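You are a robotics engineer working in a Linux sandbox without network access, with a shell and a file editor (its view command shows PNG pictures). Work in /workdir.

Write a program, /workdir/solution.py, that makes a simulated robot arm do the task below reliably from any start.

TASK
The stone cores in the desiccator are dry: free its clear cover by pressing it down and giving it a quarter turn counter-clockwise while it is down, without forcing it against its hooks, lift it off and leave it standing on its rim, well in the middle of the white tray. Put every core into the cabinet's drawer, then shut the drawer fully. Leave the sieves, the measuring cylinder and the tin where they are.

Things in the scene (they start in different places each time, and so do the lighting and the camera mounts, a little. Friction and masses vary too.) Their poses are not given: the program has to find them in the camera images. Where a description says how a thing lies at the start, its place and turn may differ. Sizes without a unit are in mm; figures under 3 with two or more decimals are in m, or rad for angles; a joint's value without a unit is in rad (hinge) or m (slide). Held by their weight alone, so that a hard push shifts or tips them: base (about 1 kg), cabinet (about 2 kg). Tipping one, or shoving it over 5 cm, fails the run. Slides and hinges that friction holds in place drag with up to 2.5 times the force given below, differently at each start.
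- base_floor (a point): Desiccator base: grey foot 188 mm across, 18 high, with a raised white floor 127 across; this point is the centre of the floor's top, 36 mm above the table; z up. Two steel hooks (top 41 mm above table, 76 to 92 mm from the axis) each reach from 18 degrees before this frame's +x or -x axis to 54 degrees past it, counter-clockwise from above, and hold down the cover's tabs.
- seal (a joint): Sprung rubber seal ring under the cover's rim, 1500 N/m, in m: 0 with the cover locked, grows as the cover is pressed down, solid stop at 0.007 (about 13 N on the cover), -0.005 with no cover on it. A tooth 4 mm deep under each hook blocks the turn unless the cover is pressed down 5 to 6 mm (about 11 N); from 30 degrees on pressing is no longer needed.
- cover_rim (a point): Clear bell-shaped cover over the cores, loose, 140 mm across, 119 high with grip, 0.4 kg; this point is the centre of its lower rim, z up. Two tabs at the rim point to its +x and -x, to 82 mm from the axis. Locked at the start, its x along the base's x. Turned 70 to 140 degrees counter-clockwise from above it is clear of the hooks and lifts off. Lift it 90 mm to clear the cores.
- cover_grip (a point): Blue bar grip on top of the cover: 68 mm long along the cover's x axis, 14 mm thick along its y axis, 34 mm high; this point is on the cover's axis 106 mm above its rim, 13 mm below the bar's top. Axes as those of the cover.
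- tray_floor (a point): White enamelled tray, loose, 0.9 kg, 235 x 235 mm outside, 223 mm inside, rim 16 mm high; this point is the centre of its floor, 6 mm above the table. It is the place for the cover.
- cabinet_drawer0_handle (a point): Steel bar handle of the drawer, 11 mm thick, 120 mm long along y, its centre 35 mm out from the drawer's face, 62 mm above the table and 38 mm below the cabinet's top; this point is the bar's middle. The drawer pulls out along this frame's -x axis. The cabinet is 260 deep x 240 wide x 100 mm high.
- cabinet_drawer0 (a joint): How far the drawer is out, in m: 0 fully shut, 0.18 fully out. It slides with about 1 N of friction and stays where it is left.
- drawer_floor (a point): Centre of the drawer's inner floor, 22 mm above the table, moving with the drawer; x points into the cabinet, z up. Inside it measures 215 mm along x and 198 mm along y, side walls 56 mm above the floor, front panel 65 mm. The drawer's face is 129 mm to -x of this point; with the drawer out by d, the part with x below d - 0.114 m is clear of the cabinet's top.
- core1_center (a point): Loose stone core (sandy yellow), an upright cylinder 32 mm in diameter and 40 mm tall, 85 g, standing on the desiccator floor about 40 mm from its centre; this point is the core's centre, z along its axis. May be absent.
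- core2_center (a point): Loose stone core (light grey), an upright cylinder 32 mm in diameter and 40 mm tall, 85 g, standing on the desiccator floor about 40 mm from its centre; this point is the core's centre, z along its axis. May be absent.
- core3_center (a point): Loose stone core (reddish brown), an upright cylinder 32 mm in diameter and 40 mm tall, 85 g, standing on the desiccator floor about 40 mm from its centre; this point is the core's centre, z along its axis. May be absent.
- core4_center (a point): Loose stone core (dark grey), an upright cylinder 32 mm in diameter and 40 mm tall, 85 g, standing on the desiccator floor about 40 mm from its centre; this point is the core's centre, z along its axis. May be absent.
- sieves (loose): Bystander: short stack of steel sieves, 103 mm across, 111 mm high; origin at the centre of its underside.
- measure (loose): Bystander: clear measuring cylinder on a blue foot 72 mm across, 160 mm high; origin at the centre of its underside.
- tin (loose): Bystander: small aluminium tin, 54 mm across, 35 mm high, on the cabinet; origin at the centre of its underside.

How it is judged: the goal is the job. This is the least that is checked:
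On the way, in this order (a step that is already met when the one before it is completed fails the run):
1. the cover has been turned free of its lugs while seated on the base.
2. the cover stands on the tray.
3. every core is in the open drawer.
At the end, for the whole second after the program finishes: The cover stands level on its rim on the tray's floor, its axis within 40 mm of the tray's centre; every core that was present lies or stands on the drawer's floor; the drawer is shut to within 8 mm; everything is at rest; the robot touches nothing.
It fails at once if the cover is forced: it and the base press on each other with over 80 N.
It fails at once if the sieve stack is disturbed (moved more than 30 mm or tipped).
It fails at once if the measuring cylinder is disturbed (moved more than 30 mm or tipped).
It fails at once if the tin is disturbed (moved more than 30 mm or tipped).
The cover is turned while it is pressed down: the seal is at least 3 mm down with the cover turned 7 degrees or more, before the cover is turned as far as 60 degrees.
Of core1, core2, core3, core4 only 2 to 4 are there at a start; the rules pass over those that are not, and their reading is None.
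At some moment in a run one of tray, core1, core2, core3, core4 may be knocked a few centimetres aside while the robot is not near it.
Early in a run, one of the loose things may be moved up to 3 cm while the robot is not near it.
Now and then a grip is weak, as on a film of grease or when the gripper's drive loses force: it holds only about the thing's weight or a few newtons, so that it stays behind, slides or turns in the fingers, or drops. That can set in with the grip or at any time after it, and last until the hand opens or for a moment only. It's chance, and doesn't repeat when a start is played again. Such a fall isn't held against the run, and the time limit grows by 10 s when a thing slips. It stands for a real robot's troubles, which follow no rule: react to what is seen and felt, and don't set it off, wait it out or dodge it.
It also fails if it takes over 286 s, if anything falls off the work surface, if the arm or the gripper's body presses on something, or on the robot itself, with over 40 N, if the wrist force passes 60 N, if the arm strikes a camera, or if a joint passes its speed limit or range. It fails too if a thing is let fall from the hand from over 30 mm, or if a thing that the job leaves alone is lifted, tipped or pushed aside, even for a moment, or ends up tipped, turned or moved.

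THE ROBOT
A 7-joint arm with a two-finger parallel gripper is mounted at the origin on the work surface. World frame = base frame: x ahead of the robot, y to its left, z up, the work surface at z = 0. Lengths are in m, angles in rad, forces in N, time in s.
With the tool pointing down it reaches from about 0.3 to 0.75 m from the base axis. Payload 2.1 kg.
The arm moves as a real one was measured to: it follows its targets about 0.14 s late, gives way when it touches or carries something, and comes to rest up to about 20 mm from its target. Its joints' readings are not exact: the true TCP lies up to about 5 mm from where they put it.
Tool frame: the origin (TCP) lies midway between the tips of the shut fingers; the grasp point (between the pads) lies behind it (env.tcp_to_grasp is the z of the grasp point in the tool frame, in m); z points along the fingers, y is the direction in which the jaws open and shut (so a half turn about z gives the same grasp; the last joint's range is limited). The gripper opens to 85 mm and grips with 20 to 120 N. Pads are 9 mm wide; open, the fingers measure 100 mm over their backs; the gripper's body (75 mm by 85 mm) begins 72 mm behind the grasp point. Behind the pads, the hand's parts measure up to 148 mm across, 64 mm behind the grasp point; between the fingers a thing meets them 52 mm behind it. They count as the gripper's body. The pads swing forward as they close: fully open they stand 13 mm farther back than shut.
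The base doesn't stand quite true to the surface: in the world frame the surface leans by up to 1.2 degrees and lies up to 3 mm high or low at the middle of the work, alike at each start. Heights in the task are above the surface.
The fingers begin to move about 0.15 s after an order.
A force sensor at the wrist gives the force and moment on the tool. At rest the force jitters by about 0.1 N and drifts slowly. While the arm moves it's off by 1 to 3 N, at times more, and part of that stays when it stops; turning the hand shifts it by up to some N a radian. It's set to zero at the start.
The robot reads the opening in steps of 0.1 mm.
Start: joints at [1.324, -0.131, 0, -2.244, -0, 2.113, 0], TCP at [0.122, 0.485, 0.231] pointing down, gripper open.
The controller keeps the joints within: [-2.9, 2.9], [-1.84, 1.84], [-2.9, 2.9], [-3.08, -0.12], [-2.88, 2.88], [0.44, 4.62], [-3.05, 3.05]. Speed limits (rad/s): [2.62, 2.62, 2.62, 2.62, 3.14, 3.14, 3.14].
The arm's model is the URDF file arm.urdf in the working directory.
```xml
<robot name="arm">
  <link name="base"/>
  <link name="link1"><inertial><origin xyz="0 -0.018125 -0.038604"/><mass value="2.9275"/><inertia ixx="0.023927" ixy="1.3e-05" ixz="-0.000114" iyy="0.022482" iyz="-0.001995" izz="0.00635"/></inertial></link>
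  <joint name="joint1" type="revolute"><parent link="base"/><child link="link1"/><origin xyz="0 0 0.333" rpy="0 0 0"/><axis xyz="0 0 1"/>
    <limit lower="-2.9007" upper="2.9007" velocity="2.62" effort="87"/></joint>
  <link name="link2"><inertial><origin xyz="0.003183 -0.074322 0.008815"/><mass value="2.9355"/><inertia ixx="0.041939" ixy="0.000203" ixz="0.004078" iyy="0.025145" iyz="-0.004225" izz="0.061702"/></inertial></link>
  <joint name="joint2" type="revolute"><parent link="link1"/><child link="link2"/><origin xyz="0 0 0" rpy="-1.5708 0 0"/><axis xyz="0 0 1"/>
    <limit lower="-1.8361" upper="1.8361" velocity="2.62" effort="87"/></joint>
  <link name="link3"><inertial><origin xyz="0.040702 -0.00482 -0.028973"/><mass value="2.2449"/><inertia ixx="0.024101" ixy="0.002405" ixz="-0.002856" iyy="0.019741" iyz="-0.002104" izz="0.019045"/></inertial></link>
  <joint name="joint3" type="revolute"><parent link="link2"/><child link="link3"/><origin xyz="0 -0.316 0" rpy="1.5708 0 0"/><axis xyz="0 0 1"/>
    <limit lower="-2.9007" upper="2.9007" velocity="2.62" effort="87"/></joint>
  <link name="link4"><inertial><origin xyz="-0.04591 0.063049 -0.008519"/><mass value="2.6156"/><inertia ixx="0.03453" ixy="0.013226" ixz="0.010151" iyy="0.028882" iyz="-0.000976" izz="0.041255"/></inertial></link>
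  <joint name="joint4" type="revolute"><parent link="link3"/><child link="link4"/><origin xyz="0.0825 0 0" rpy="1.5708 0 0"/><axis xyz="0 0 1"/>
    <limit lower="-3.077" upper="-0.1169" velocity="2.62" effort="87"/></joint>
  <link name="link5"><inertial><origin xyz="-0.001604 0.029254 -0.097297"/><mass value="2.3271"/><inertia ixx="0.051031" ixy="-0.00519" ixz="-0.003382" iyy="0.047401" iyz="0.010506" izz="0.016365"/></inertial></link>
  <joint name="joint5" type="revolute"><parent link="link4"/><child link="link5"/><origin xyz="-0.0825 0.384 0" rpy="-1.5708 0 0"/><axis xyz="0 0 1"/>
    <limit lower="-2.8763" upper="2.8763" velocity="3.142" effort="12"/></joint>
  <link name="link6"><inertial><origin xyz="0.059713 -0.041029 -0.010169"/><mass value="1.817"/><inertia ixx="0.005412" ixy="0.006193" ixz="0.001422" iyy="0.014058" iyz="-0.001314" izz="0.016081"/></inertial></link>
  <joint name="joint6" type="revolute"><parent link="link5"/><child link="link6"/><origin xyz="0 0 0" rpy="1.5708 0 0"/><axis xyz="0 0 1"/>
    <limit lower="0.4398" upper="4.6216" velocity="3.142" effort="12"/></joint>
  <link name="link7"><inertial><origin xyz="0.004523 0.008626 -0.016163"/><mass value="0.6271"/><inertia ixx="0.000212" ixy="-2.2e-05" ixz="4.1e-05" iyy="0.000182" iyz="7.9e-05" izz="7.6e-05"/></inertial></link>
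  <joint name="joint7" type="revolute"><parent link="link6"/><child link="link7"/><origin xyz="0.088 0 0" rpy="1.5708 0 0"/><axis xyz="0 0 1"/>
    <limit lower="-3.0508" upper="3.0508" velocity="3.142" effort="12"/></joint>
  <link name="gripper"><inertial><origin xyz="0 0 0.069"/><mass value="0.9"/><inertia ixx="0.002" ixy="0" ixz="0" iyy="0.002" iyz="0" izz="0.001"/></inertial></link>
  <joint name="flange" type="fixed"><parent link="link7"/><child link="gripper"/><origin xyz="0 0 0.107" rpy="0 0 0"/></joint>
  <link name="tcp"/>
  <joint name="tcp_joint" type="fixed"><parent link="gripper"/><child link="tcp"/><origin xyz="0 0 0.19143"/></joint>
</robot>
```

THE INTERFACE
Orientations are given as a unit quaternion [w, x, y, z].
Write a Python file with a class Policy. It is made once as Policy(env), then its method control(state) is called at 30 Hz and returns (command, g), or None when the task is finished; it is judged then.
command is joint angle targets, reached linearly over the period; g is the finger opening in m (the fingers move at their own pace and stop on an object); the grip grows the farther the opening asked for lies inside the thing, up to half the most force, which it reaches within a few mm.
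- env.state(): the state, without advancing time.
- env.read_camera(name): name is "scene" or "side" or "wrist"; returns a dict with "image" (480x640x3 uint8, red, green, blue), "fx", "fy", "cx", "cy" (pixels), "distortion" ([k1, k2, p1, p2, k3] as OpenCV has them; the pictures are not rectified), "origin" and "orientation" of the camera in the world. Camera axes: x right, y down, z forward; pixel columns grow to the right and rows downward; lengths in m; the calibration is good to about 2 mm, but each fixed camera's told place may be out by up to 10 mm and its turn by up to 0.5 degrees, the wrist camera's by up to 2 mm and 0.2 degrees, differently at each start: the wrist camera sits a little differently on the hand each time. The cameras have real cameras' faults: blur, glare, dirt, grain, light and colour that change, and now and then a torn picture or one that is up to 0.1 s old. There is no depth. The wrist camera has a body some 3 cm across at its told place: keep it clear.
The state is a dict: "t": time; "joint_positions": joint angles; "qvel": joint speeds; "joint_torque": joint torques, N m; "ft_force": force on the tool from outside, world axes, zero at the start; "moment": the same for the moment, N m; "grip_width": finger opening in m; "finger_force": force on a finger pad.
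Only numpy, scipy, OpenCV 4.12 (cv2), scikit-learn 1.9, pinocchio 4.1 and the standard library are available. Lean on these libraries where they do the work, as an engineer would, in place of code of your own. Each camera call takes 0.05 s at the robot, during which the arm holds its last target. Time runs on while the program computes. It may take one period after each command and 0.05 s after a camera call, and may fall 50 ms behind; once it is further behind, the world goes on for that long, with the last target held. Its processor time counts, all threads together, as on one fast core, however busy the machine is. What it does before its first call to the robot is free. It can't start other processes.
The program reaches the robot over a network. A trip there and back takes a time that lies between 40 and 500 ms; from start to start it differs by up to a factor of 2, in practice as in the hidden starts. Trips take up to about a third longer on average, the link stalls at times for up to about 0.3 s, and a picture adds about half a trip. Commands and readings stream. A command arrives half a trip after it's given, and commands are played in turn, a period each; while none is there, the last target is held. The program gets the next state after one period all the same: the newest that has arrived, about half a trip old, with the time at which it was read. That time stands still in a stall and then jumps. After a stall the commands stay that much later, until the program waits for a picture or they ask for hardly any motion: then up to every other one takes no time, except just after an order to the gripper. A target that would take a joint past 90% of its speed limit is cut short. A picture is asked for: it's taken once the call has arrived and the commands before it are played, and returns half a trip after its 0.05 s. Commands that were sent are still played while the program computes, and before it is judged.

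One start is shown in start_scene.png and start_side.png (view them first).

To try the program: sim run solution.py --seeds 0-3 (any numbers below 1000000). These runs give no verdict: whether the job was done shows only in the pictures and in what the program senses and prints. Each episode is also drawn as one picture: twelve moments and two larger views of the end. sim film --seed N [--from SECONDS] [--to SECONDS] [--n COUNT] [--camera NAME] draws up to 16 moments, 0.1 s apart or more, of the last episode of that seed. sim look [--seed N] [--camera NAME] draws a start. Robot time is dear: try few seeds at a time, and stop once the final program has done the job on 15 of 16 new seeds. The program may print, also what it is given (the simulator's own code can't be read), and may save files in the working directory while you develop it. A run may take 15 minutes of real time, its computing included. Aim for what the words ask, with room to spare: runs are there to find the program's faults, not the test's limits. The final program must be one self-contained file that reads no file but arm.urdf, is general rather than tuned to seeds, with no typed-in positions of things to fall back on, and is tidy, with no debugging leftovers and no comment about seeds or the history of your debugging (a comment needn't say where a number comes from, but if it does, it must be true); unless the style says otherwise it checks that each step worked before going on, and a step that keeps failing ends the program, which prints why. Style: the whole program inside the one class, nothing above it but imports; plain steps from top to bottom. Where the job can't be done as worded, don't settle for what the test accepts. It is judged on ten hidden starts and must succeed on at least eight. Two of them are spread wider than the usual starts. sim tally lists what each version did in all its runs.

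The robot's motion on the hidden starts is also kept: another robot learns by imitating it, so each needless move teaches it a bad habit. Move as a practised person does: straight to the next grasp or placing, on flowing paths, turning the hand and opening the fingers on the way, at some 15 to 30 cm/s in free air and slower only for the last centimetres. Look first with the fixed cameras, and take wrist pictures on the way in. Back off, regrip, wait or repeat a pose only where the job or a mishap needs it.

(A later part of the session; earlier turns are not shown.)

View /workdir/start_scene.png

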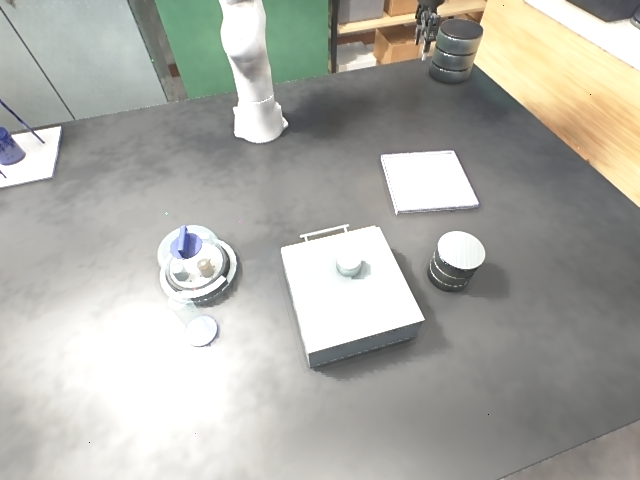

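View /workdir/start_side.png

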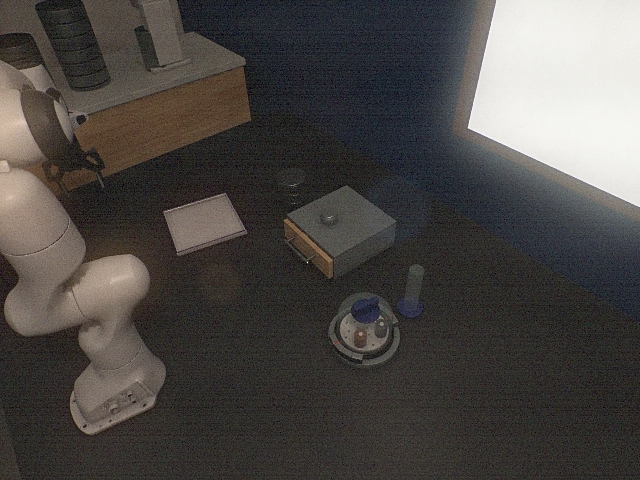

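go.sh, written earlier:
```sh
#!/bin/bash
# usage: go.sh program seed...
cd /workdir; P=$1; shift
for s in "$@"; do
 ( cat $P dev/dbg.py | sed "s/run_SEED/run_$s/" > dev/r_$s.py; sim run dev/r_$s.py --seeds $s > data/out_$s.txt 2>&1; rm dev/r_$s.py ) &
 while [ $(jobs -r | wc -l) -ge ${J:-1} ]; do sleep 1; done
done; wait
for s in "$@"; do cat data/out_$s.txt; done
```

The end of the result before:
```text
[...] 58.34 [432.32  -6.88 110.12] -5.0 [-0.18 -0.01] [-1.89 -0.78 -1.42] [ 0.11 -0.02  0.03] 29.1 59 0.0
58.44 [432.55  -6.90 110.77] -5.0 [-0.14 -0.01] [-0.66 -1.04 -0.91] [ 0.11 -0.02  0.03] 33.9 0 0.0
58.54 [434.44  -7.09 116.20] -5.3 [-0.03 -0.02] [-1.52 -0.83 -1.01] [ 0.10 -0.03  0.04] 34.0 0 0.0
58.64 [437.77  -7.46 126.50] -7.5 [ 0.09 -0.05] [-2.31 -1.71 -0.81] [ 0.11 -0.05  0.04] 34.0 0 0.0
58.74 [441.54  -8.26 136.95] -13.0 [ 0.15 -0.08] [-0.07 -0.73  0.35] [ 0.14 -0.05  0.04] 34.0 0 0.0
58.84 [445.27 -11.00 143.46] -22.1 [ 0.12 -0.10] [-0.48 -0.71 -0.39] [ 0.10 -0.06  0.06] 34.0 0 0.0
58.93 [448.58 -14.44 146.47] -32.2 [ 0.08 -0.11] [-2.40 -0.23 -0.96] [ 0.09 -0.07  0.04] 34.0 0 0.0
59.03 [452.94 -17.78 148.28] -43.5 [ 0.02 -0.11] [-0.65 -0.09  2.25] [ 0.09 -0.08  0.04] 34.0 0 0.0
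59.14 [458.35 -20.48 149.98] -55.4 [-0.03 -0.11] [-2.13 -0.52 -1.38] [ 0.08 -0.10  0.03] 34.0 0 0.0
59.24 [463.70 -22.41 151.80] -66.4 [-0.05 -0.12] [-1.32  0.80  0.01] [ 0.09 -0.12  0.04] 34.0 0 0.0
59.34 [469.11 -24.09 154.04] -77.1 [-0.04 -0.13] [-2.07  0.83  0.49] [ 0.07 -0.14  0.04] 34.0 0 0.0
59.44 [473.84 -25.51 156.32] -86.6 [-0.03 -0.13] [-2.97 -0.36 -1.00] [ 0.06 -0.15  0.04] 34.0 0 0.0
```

```bash
cd /workdir && cat -n solution.py | sed -n 1,420p
```

```bash
cd /workdir && cat -n solution.py | sed -n 420,800p; cat dev/dbg.py dev/go.sh dev/show.py dev/u.py dev/tab.py; ls data; sim tally
```

```text
     1	import cv2
     2	import numpy as np
     3	import pinocchio as pin
     4	from scipy.spatial.transform import Rotation
     5	
     6	
     7	class Policy:
     8	    """Moves the desiccator's cover to the tray and shuts the cores away in the drawer.
     9	
    10	    The job is a generator that advances by one control period at each yield.
    11	    A pose is [x, y, z, yaw] in the frame of the work surface; the hand points down.
    12	    Things are found by matching models of their edges against the pictures.
    13	    """
    14	
    15	    DT = 1 / 30
    16	    FAST, STEADY, SLOW = 0.27, 0.17, 0.07
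    17	
    18	    # The surface's lean and height in the robot's frame, measured with the wrist camera.
    19	    SURFACE_LEAN, SURFACE_HEIGHT = (-0.0155, 0.012, 0.0), 0.004
    20	
    21	    # The arm's servo and friction, fitted to its logged motion and joint torques.
    22	    JOINT_STIFFNESS, FLANGE_STIFFNESS = (40, 30, 50, 25, 35, 25, 10), (400, 400, 400, 15, 15, 15)
    23	    JOINT_DAMPING, FLANGE_DAMPING = (4, 6, 5, 5, 3, 2, 1), (37, 37, 37, 2, 2, 2)
    24	    JOINT_FRICTION, UNMODELLED_WEIGHT = (0.9, 1.4, 0, 0.9, 0.3, 0.45, 0.37), 2.2
    25	
    26	    # Heights. The cover's pose is that of the blue disc under its bar.
    27	    DISC_ABOVE_RIM, DISC_WHEN_LOCKED, TCP_ABOVE_DISC = 0.090, 0.117, 0.002
    28	    BASE_FLOOR, TRAY_FLOOR, DRAWER_FLOOR = 0.036, 0.006, 0.022
    29	    TCP_ABOVE_CORE_FOOT, TCP_AT_HANDLE, CARRY = 0.011, 0.051, 0.125
    30	
    31	    # Kinds of edge: the inside is brighter, bluer or redder, or it just differs.
    32	    BRIGHT, BLUE, RED, ANY = range(4)
    33	
    34	    def __init__(self, env):
    35	        cv2.setNumThreads(1)
    36	        self.env = env
    37	        self.set_up_arm()
    38	        self.set_up_shapes()
    39	        self.steps = self.job()
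    40	
    41	    def control(self, state):
    42	        self.state = state
    43	        try:
    44	            next(self.steps)
    45	        except StopIteration:
    46	            return None
    47	        except RuntimeError as reason:
    48	            print("Stopped:", reason)
    49	            return None
    50	        return self.servo(), self.opening
    51	
    52	    # ---------------------------------------------------------------- the job
    53	
    54	    def job(self):
    55	        self.take_over_arm()
    56	        self.survey()
    57	        yield from self.move_cover_to_tray()
    58	        yield from self.open_drawer()
    59	        yield from self.stow_cores()
    60	        yield from self.shut_drawer()
    61	        yield from self.check_cover_on_tray()
    62	        print("Done: the cover is on the tray and %d cores are in the shut drawer." % len(self.stowed))
    63	
    64	    def survey(self):
    65	        """Finds everything with the two fixed cameras."""
    66	        middle, reach = np.array([0.5, 0, 0, 0]), (0.36, 0.66)
    67	        for _ in range(3):
    68	            views = [self.look("scene"), self.look("side")]
    69	            self.base, base_score = self.search(views, self.desiccator_shape, middle, reach, 0.006)
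    70	            self.tray, tray_score = self.search(views, self.tray_shape, middle, reach, 0.006, self.angles(0, 85, 5))
    71	            self.cabinet, cabinet_score = self.search(
    72	                views, self.cabinet_shape, middle, (0.3, 0.4), 0.006, self.angles(-40, 40, 4))
    73	            if base_score > 0.35 and min(tray_score, cabinet_score) > 0.55:
    74	                break
    75	        else:
    76	            raise RuntimeError("the fixed cameras do not show the desiccator, the tray and the cabinet")
    77	        self.cover = self.shifted(self.base, z=self.DISC_WHEN_LOCKED)
    78	        yaws = self.angles(-90, 85, 5)
    79	        by_yaw = sum(self.scores(view, self.cover_shape, self.cover, 0.016, 0.002, yaws).max((1, 2)) for view in views)
    80	        self.cover[3] = yaws[by_yaw.argmax()]
    81	        taken = [(self.base, 0.13), (self.shifted(self.cabinet, x=0.12), 0.16)]
    82	        self.sieves = self.search(views, self.sieves_shape, middle, reach, 0.006, skip=taken)[0]
    83	        self.measure = self.search(views, self.measure_shape, middle, reach, 0.006, skip=taken)[0]
    84	        self.locked = True
    85	        self.stowed = []
    86	
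    87	    # ---------------------------------------------------------------- the cover
    88	
    89	    def move_cover_to_tray(self):
    90	        for attempt in range(6):
    91	            if not (yield from self.grasp_cover(wide_search=attempt > 0 or not self.locked)):
    92	                print("The grip on the cover is poor; gripping again.")
    93	            elif self.locked and not (yield from self.unlock_cover(first_try=attempt == 0)):
    94	                print("The cover is not free yet; gripping again.")
    95	            elif (yield from self.carry_cover()):
    96	                return
    97	            else:
    98	                print("The cover did not reach the tray; fetching it again.")
    99	            yield from self.release(0.045)
   100	            self.lead_in = [(self.shifted(self.goal, z=0.05), self.STEADY)]
   101	        raise RuntimeError("the cover could not be brought to the tray")
   102	
   103	    def grasp_cover(self, wide_search):
   104	        room = 2.0 if self.locked else 0
   105	        self.opening = 0.045
   106	        hover = self.facing(self.shifted(self.cover, z=0.12 if wide_search else 0.08), room)
   107	        yield from self.move(*self.route(hover))
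   108	        yaws = self.cover[3] + (self.angles(-90, 84, 6) if wide_search else self.angles(-24, 24, 4))
   109	        spread = [0.01, 0.01, 0.002, 0.2, 0.002, 0.002] if self.locked else [0.01, 0.01, 0.02, 0.2, 0.1, 0.1]
   110	        self.cover = self.locate("cover", self.cover_shape, self.cover, 0.12 if wide_search else 0.05, 0.003, yaws, spread)
   111	        grip = self.facing(self.shifted(self.cover, z=self.TCP_ABOVE_DISC), room)
   112	        yield from self.descend(grip, 0.04)
   113	        return (yield from self.grip(0.009, 0.0145))
   114	
   115	    def unlock_cover(self, first_try):
   116	        """Presses the cover down and turns it until the wrist camera shows a quarter turn from the hooks."""
   117	        self.goal[:3] = self.hand()[:3]
   118	        turned = 0.0 if first_try else self.turn_from_hooks()
   119	        gained = np.inf
   120	        for _ in range(5):
   121	            if turned > np.radians(82) or self.joints[6] < -2.2 + 0.4 * (turned < np.radians(32)):
   122	                break
   123	            if turned < np.radians(32) or gained < np.radians(15):
   124	                yield from self.press(12.5)
   125	                yield from self.roll_cover(12.5)
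   126	            else:
   127	                yield from self.press(5.0)
   128	                stroke = min(np.radians(90) - turned, self.joints[6] + 2.98)
   129	                yield from self.move((self.shifted(self.goal, yaw=stroke), 0.2), blend=0.2)
   130	            if not self.holds(0.009, 0.0145):
   131	                turned = 0.0
   132	                break
   133	            before, turned = turned, self.turn_from_hooks()
   134	            gained = turned - before
   135	        self.locked = turned < np.radians(78)
   136	        self.cover = self.shifted(self.hand(), z=self.DISC_WHEN_LOCKED - self.hand()[2])
   137	        if self.locked:
   138	            yield from self.press(0.0)
   139	        return not self.locked
   140	
   141	    def press(self, force):
   142	        """Changes the downward push to force, moving with the seal's spring."""
   143	        change = force + self.push[2]
   144	        travel = (max(force, 3.5) - max(-self.push[2], 3.5)) / 1500
   145	        for _ in range(12):
   146	            self.push[2] -= change / 12
   147	            self.goal = self.shifted(self.goal, z=-travel / 12)
   148	            yield
   149	
   150	    def roll_cover(self, force):
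   151	        """Turns the pressed cover past the teeth.
   152	
   153	        The pressed seal grips harder than the table does, so a plain twist would spin the whole
   154	        desiccator. Leaning the pressure round the rim lets the cover roll on the seal instead.
   155	        """
   156	        ticks = 74
   157	        for tick in range(ticks):
   158	            ease = np.sin(np.pi / 2 * min(1, (tick + 1) / 10, (ticks - 1 - tick) / 10)) ** 2
   159	            phase = 2 * np.pi * 1.5 * tick * self.DT
   160	            self.lean = np.radians(2.3) * ease * np.array([np.cos(phase), np.sin(phase), 0])
   161	            sink = 0.05 * (force - self.force()[2]) / 700 * (tick > 5)
   162	            self.goal = self.shifted(self.goal, z=-sink, yaw=0.42 * self.DT * ease)
   163	            yield
   164	
   165	    def turn_from_hooks(self):
   166	        """How far the held cover is turned from its locked position."""
   167	        for _ in range(3):
   168	            view = self.look("wrist")
   169	            hand = self.hand()
   170	            base = self.search([view], self.base_shape, hand * [1, 1, 0, 1], 0.012, 0.002)[0]
   171	            self.base = self.fit(view, self.base_shape, base, [0.01, 0.01, 0.002])
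   172	            turns = self.angles(-12, 150, 1.5)
   173	            by_turn = self.scores(view, self.hook_shape, self.base, 0.001, 0.001, hand[3] - turns).max((1, 2))
   174	            if by_turn.max() > 0.17:
   175	                return turns[by_turn.argmax()] - np.radians(2)
   176	        raise RuntimeError("the hooks cannot be seen")
   177	
   178	    def carry_cover(self):
   179	        def lost():
   180	            return self.state["grip_width"] < 0.006
   181	
   182	        def hooked():
   183	            return self.force()[2] < -12
   184	
   185	        rim = self.DISC_ABOVE_RIM + self.TCP_ABOVE_DISC
   186	        start = self.hand()
   187	        self.goal[:3], self.push[2], self.tracking = start[:3], 4.0, True
   188	        near_base = np.linalg.norm((start - self.base)[:2]) < 0.2
   189	        top = np.r_[start[:2], max(start[2] + 0.04, rim + (0.122 if near_base else 0.09)), self.goal[3]]
   190	        hover = self.facing(np.r_[self.tray[:2], rim + 0.06, self.cabinet[3] + np.pi / 2])
   191	        self.lead_in = [(self.shifted(self.goal, z=0.012), self.SLOW), (top, self.STEADY)]
   192	        stopped = yield from self.move(*self.route(hover, 0.095, rim), until=lambda: lost() or hooked())
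   193	        if stopped and not lost():
   194	            self.locked = near_base
   195	            yield from self.move((start, self.SLOW), until=lambda: self.force()[2] > 3)
   196	        elif not stopped:
   197	            yaws = self.tray[3] + self.angles(-44, 44, 4)
   198	            self.tray = self.locate("tray", self.tray_shape, self.tray, 0.08, 0.004, yaws, [0.01, 0.01, 0.002, 0.2])
   199	            spot = np.r_[self.tray[:2], self.tray[2] + self.TRAY_FLOOR + rim, hover[3]]
   200	            yield from self.move((self.shifted(spot, z=0.03), self.STEADY), (self.shifted(spot, z=0.008), self.SLOW),
   201	                                 (self.shifted(spot, z=-0.016), 0.035), blend=0.3,
   202	                                 until=lambda: lost() or self.force()[2] > 0 and self.hand()[2] < spot[2] + 0.03)
   203	        self.cover = self.shifted(self.hand(), z=0.105 - self.hand()[2])
   204	        if stopped or lost():
   205	            return False
   206	        self.cover[2] = self.tray[2] + self.TRAY_FLOOR + self.DISC_ABOVE_RIM
   207	        yield from self.release(0.034)
   208	        self.lead_in = [(self.shifted(self.goal, z=0.06), self.STEADY)]
   209	        return True
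   210	
   211	    def check_cover_on_tray(self):
   212	        """Centres the cover again if it, or the tray, has been knocked aside."""
   213	        for _ in range(3):
   214	            sightings = []
   215	            for view in (self.look("scene"), self.look("side")):
   216	                yaws = self.tray[3] + self.angles(-44, 44, 4)
   217	                tray, tray_score = self.search([view], self.tray_shape, self.tray, 0.08, 0.003, yaws)
   218	                cover, cover_score = self.search([view], self.disc_shape, self.cover, 0.1, 0.003)
   219	                sightings.append((min(tray_score, cover_score), tray, cover))
   220	            score, tray, cover = max(sightings, key=lambda sighting: sighting[0])
   221	            if score < 0.25:
   222	                print("The fixed cameras have no clear view of the cover on the tray.")
   223	                return
   224	            if np.linalg.norm((cover - tray)[:2]) < 0.028:
   225	                return
   226	            print("The cover is off the tray's middle; setting it down again.")
   227	            self.tray, self.cover[:2] = tray, cover[:2]
   228	            self.lead_in = [(self.shifted(self.goal, z=0.04), self.STEADY)]
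   229	            yield from self.move_cover_to_tray()
   230	            yield from self.move(*self.route(self.shifted(self.shut, x=-0.1, z=0.16)))
   231	        raise RuntimeError("the cover does not stay in the middle of the tray")
   232	
   233	    # ---------------------------------------------------------------- the drawer
   234	
   235	    def open_drawer(self):
   236	        self.shut = self.shifted(self.cabinet, x=-0.05)
   237	        self.out = 0.01
   238	        for _ in range(4):
   239	            yield from self.sight_drawer()
   240	            wanted = np.clip(self.room_for_drawer() - 0.008, 0.085, 0.135)
   241	            if self.out > wanted - 0.004:
   242	                return
   243	            handle = self.facing(self.shifted(self.shut, x=-self.out, z=self.TCP_AT_HANDLE, yaw=np.pi / 2))
   244	            yield from self.descend(handle, 0.05)
   245	            yield from self.grip(0.003, 0.013)
   246	            if self.state["grip_width"] > 0.003:
   247	                start = self.hand()
   248	                pull = self.shifted(self.shut, x=self.out - wanted) - self.shut
   249	                self.push[:2] = 1.5 * pull[:2] / np.linalg.norm(pull)
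   250	                yield from self.move((self.goal + pull, 0.15), until=lambda: np.linalg.norm(self.force()) > 18)
   251	                yield from self.wait(0.1)
   252	                self.out += np.linalg.norm((self.hand() - start)[:2])
   253	            pulled = self.state["grip_width"] > 0.003 and self.out > max(wanted - 0.015, 0.076)
   254	            yield from self.release(0.03)
   255	            self.lead_in = [(self.shifted(self.goal, z=self.CARRY - self.TCP_AT_HANDLE), self.STEADY)]
   256	            if pulled:
   257	                return
   258	            print("The drawer is not open yet; pulling again.")
   259	        raise RuntimeError("the drawer does not open")
   260	
   261	    def sight_drawer(self):
   262	        """Measures from above where the handle sits when shut, and how far the drawer is out."""
   263	        self.opening = 0.034
   264	        handle = self.shifted(self.shut, x=-self.out)
   265	        hover = self.facing(self.shifted(handle, z=0.16, yaw=np.pi / 2))
   266	        yield from self.move(*self.route(self.shifted(hover, x=0.015)))
   267	        yaws = handle[3] + self.angles(-8, 8, 2)
   268	        handle = self.locate("handle", self.handle_shape, handle, 0.05, 0.002, yaws, [0.01, 0.01, 0.002, 0.2])
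   269	        edge = self.shifted(handle, x=0.05 + self.out)
   270	        edge = self.search([self.view], self.cabinet_front_shape, edge, 0.024, 0.001, [handle[3]])[0]
   271	        self.out = max(self.relative(handle, edge)[0] - 0.05, 0)
   272	        self.shut = self.shifted(handle, x=self.out)
   273	        self.cabinet = self.shifted(self.shut, x=0.05)
   274	
   275	    def room_for_drawer(self):
   276	        """How far the drawer can come out before its face meets the tray or the desiccator."""
   277	        outline = np.r_[self.placed(self.box(-0.1175, 0.1175, 0.1175, 0, self.ANY, 100, 100), self.tray)[0],
   278	                        self.placed(self.circle(0.094, 0, self.ANY, 200), self.base)[0]]
   279	        x, y = self.relative(self.shut, outline).T
   280	        return 0.035 - x[(abs(y) < 0.117) & (x < 0.05)].max(initial=-1)
   281	
   282	    def shut_drawer(self):
   283	        """Pushes the handle home with the closed fingers, gently, as the cabinet slides easily."""
   284	        for _ in range(3):
   285	            self.opening = 0.004
   286	            home = self.shifted(self.shut, x=-0.010, z=self.TCP_AT_HANDLE)
   287	            start = self.shifted(home, x=-self.out - 0.02)
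   288	            legs = self.route(self.shifted(start, z=self.CARRY - self.TCP_AT_HANDLE))
   289	            self.tare = self.state["ft_force"]
   290	            yield from self.move(*legs, (start, self.STEADY), (self.shifted(home, x=-self.out + 0.004), self.SLOW),
   291	                                 (self.shifted(home, x=-0.02), 0.13), (self.shifted(home, x=-0.005), 0.04), blend=0.5,
   292	                                 until=lambda: np.linalg.norm(self.force()) > 14)
   293	            drag = self.sideways_force(home)
   294	            stopped = yield from self.move((self.shifted(home, x=0.012), 0.018), blend=0.2,
   295	                                           until=lambda: self.sideways_force(home) > drag + 1.2)
   296	            gap = -self.relative(home, self.hand())[0]
   297	            yield from self.move((self.shifted(self.goal, x=-0.02), 0.1),
   298	                                 (self.shifted(self.goal, x=-0.04, z=0.06), self.STEADY), blend=0.4)
   299	            if stopped and gap < 0.004:
   300	                return
   301	            self.out = max(gap, 0)
   302	            self.lead_in = [(self.shifted(self.goal, z=0.03), self.STEADY)]
   303	            yield from self.sight_drawer()
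   304	            if self.out < 0.004:
   305	                return
   306	            print("The drawer is still %.0f mm out; pushing again." % (1000 * self.out))
   307	        raise RuntimeError("the drawer does not shut")
   308	
   309	    # ---------------------------------------------------------------- the cores
   310	
   311	    def stow_cores(self):
   312	        hover = np.r_[self.base[:2], 0.16, self.shut[3]]
   313	        hover = self.shifted(hover, x=0.03)
   314	        for _ in range(10):
   315	            self.opening = 0.052
   316	            yield from self.move(*self.route(hover))
   317	            cores = self.cores_on_base(self.look("wrist"))
   318	            if not cores:
   319	                return
   320	            core = self.next_core(cores)
   321	            rest = [other for other in cores if other[:2].tolist() != core[:2].tolist()]
   322	            yield from self.descend(self.shifted(core, z=self.TCP_ABOVE_CORE_FOOT), 0.045)
   323	            yield from self.grip(0.025, 0.036)
   324	            if not (yield from self.carry_core()):
   325	                print("dropped")
   326	                yield from self.move((self.shifted(self.goal, z=0.2 - self.goal[2]), self.STEADY))
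   327	                self.look("wrist"); self.look("scene"); self.look("side")
   328	            elif not rest:
   329	                return
   330	            if rest:
   331	                hover = self.shifted(self.next_core(rest), z=0.11)
   332	
   333	    def cores_on_base(self, view):
   334	        base = self.search([view], self.base_shape, self.base, 0.02, 0.002)[0]
   335	        self.base = self.fit(view, self.base_shape, base, [0.01, 0.01, 0.002])
   336	        floor = self.shifted(self.base, z=self.BASE_FLOOR)
   337	        cores = []
   338	        while len(cores) < 4:
   339	            core, score = self.search([view], self.core_shape, floor, 0.06, 0.0015, skip=[(c, 0.028) for c in cores])
   340	            print("core", core - floor, score)
   341	            if score < 0.35:
   342	                break
   343	            cores.append(self.fit(view, self.core_shape, core, [0.01, 0.01], (3, 2)))
   344	        return cores
   345	
   346	    def next_core(self, cores):
   347	        """The farthest core, so that the fingers hide no other, with the hand turned clear of its neighbours."""
   348	        core = max(cores, key=lambda c: self.relative(self.shut, c)[0])
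   349	        near = [other for other in cores if other is not core]
   350	
   351	        def cost(pose):
   352	            fingers = [self.shifted(pose, y=y) for y in (-0.03, 0.03)]
   353	            knuckles = [self.shifted(pose, y=y) for y in (-0.055, 0.055)]
   354	            crowding = [0.034 - np.linalg.norm((f - other)[:2]) for f in fingers for other in near]
   355	            crowding += [r + 0.03 - np.hypot(k[0] - x, k[1] - y) for k in knuckles for x, y, r, top in self.obstacles()
   356	                         if top > pose[2] + 0.05]
   357	            return 200 * np.maximum(crowding, 0).sum() + abs(pose[3] - self.shut[3])
   358	
   359	        return min((np.r_[core[:3], self.shut[3] + turn] for turn in self.angles(-90, 90, 10)), key=cost)
   360	
   361	    def carry_core(self):
   362	        def lost():
   363	            return self.state["grip_width"] < 0.02
   364	
   365	        self.tracking, self.push[2] = True, 0.8
   366	        floor = self.shifted(self.shut, x=0.164 - self.out, z=self.DRAWER_FLOOR + self.TCP_ABOVE_CORE_FOOT)
   367	        front, back = -0.084 + (self.out - 0.085) / 4, self.out - 0.141 - max(self.out - 0.1, 0) / 2
   368	        side = np.sign(self.relative(self.shut, self.base)[1])
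   369	        slots = [self.shifted(floor, x=x, y=side * y) for x, y in ((back, -0.054), (front, -0.018), (back, 0.018), (front, 0.054))]
   370	        slot = slots[len(self.stowed)]
   371	        self.lead_in = [(self.shifted(self.goal, z=self.CARRY - self.goal[2]), self.STEADY)]
   372	        legs = self.route(self.shifted(slot, z=self.CARRY - slot[2]))
   373	        yield from self.move(*legs, (self.shifted(slot, z=0.02), self.STEADY), (self.shifted(slot, z=-0.002), self.SLOW),
   374	                             blend=0.5, until=lambda: lost() or self.force()[2] > 7)
   375	        if lost():
   376	            self.push[2] = 0
   377	            return False
   378	        self.stowed.append(slot)
   379	        yield from self.release(0.044)
   380	        self.lead_in = [(self.shifted(self.goal, z=self.CARRY - self.goal[2]), self.STEADY)]
   381	        return True
   382	
   383	    # ---------------------------------------------------------------- moves
   384	
   385	    def move(self, *legs, blend=0.6, until=None):
   386	        """Runs through (pose, speed) legs with rounded corners. Returns whether until() cut the move short."""
   387	        poses = np.array([self.goal] + [pose for pose, _ in legs])
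   388	        steps = np.diff(poses, axis=0)
   389	        lengths = np.maximum(np.linalg.norm(steps[:, :3], axis=1), 0.14 * abs(steps[:, 3]))
   390	        times = np.r_[0, np.cumsum(lengths / [speed for _, speed in legs] + 1e-3)]
   391	        window = np.hanning(round(blend / self.DT) + 1)
   392	        ticks = np.arange(-blend, times[-1] + blend + self.DT, self.DT)
   393	        path = np.array([np.convolve(np.interp(ticks, times, p), window / window.sum(), "valid") for p in poses.T]).T
   394	        for pose in path[2:]:
   395	            step, self.goal = pose - self.goal, pose
   396	            yield
   397	            if until and until():
   398	                while np.linalg.norm(step[:3]) > 0.0013:
   399	                    step = step * (1 - 0.0013 / np.linalg.norm(step[:3]))
   400	                    self.goal = self.goal + step
   401	                    yield
   402	                return True
   403	        return False
   404	
   405	    def route(self, target, radius=0.06, hang=0.01):
   406	        """The pending lead-in, then the flattest arc to target that clears whatever stands high enough to be hit."""
   407	        legs, self.lead_in = self.lead_in, []
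   408	        start = legs[-1][0] if legs else self.goal
   409	        u = np.linspace(0, 1, 13)[1:, None]
   410	        line = start + u * (target - start)
   411	        across = np.array([target[1] - start[1], start[0] - target[0], 0, 0])
   412	        x, y, r, top = np.array(self.obstacles() + [(0, 0, 0.33 - radius, 1)]).T
   413	
   414	        def gaps(path):
   415	            return np.hypot(path[:, :1] - x, path[:, 1:2] - y) - r - radius
   416	
   417	        allowed = np.minimum(gaps(np.array([start, target])).min(0), 0.01)
   418	
   419	        def cost(path):
   420	            inside = np.maximum(allowed - gaps(path), 0) * (path[:, 2:3] - hang < top + 0.015)
```

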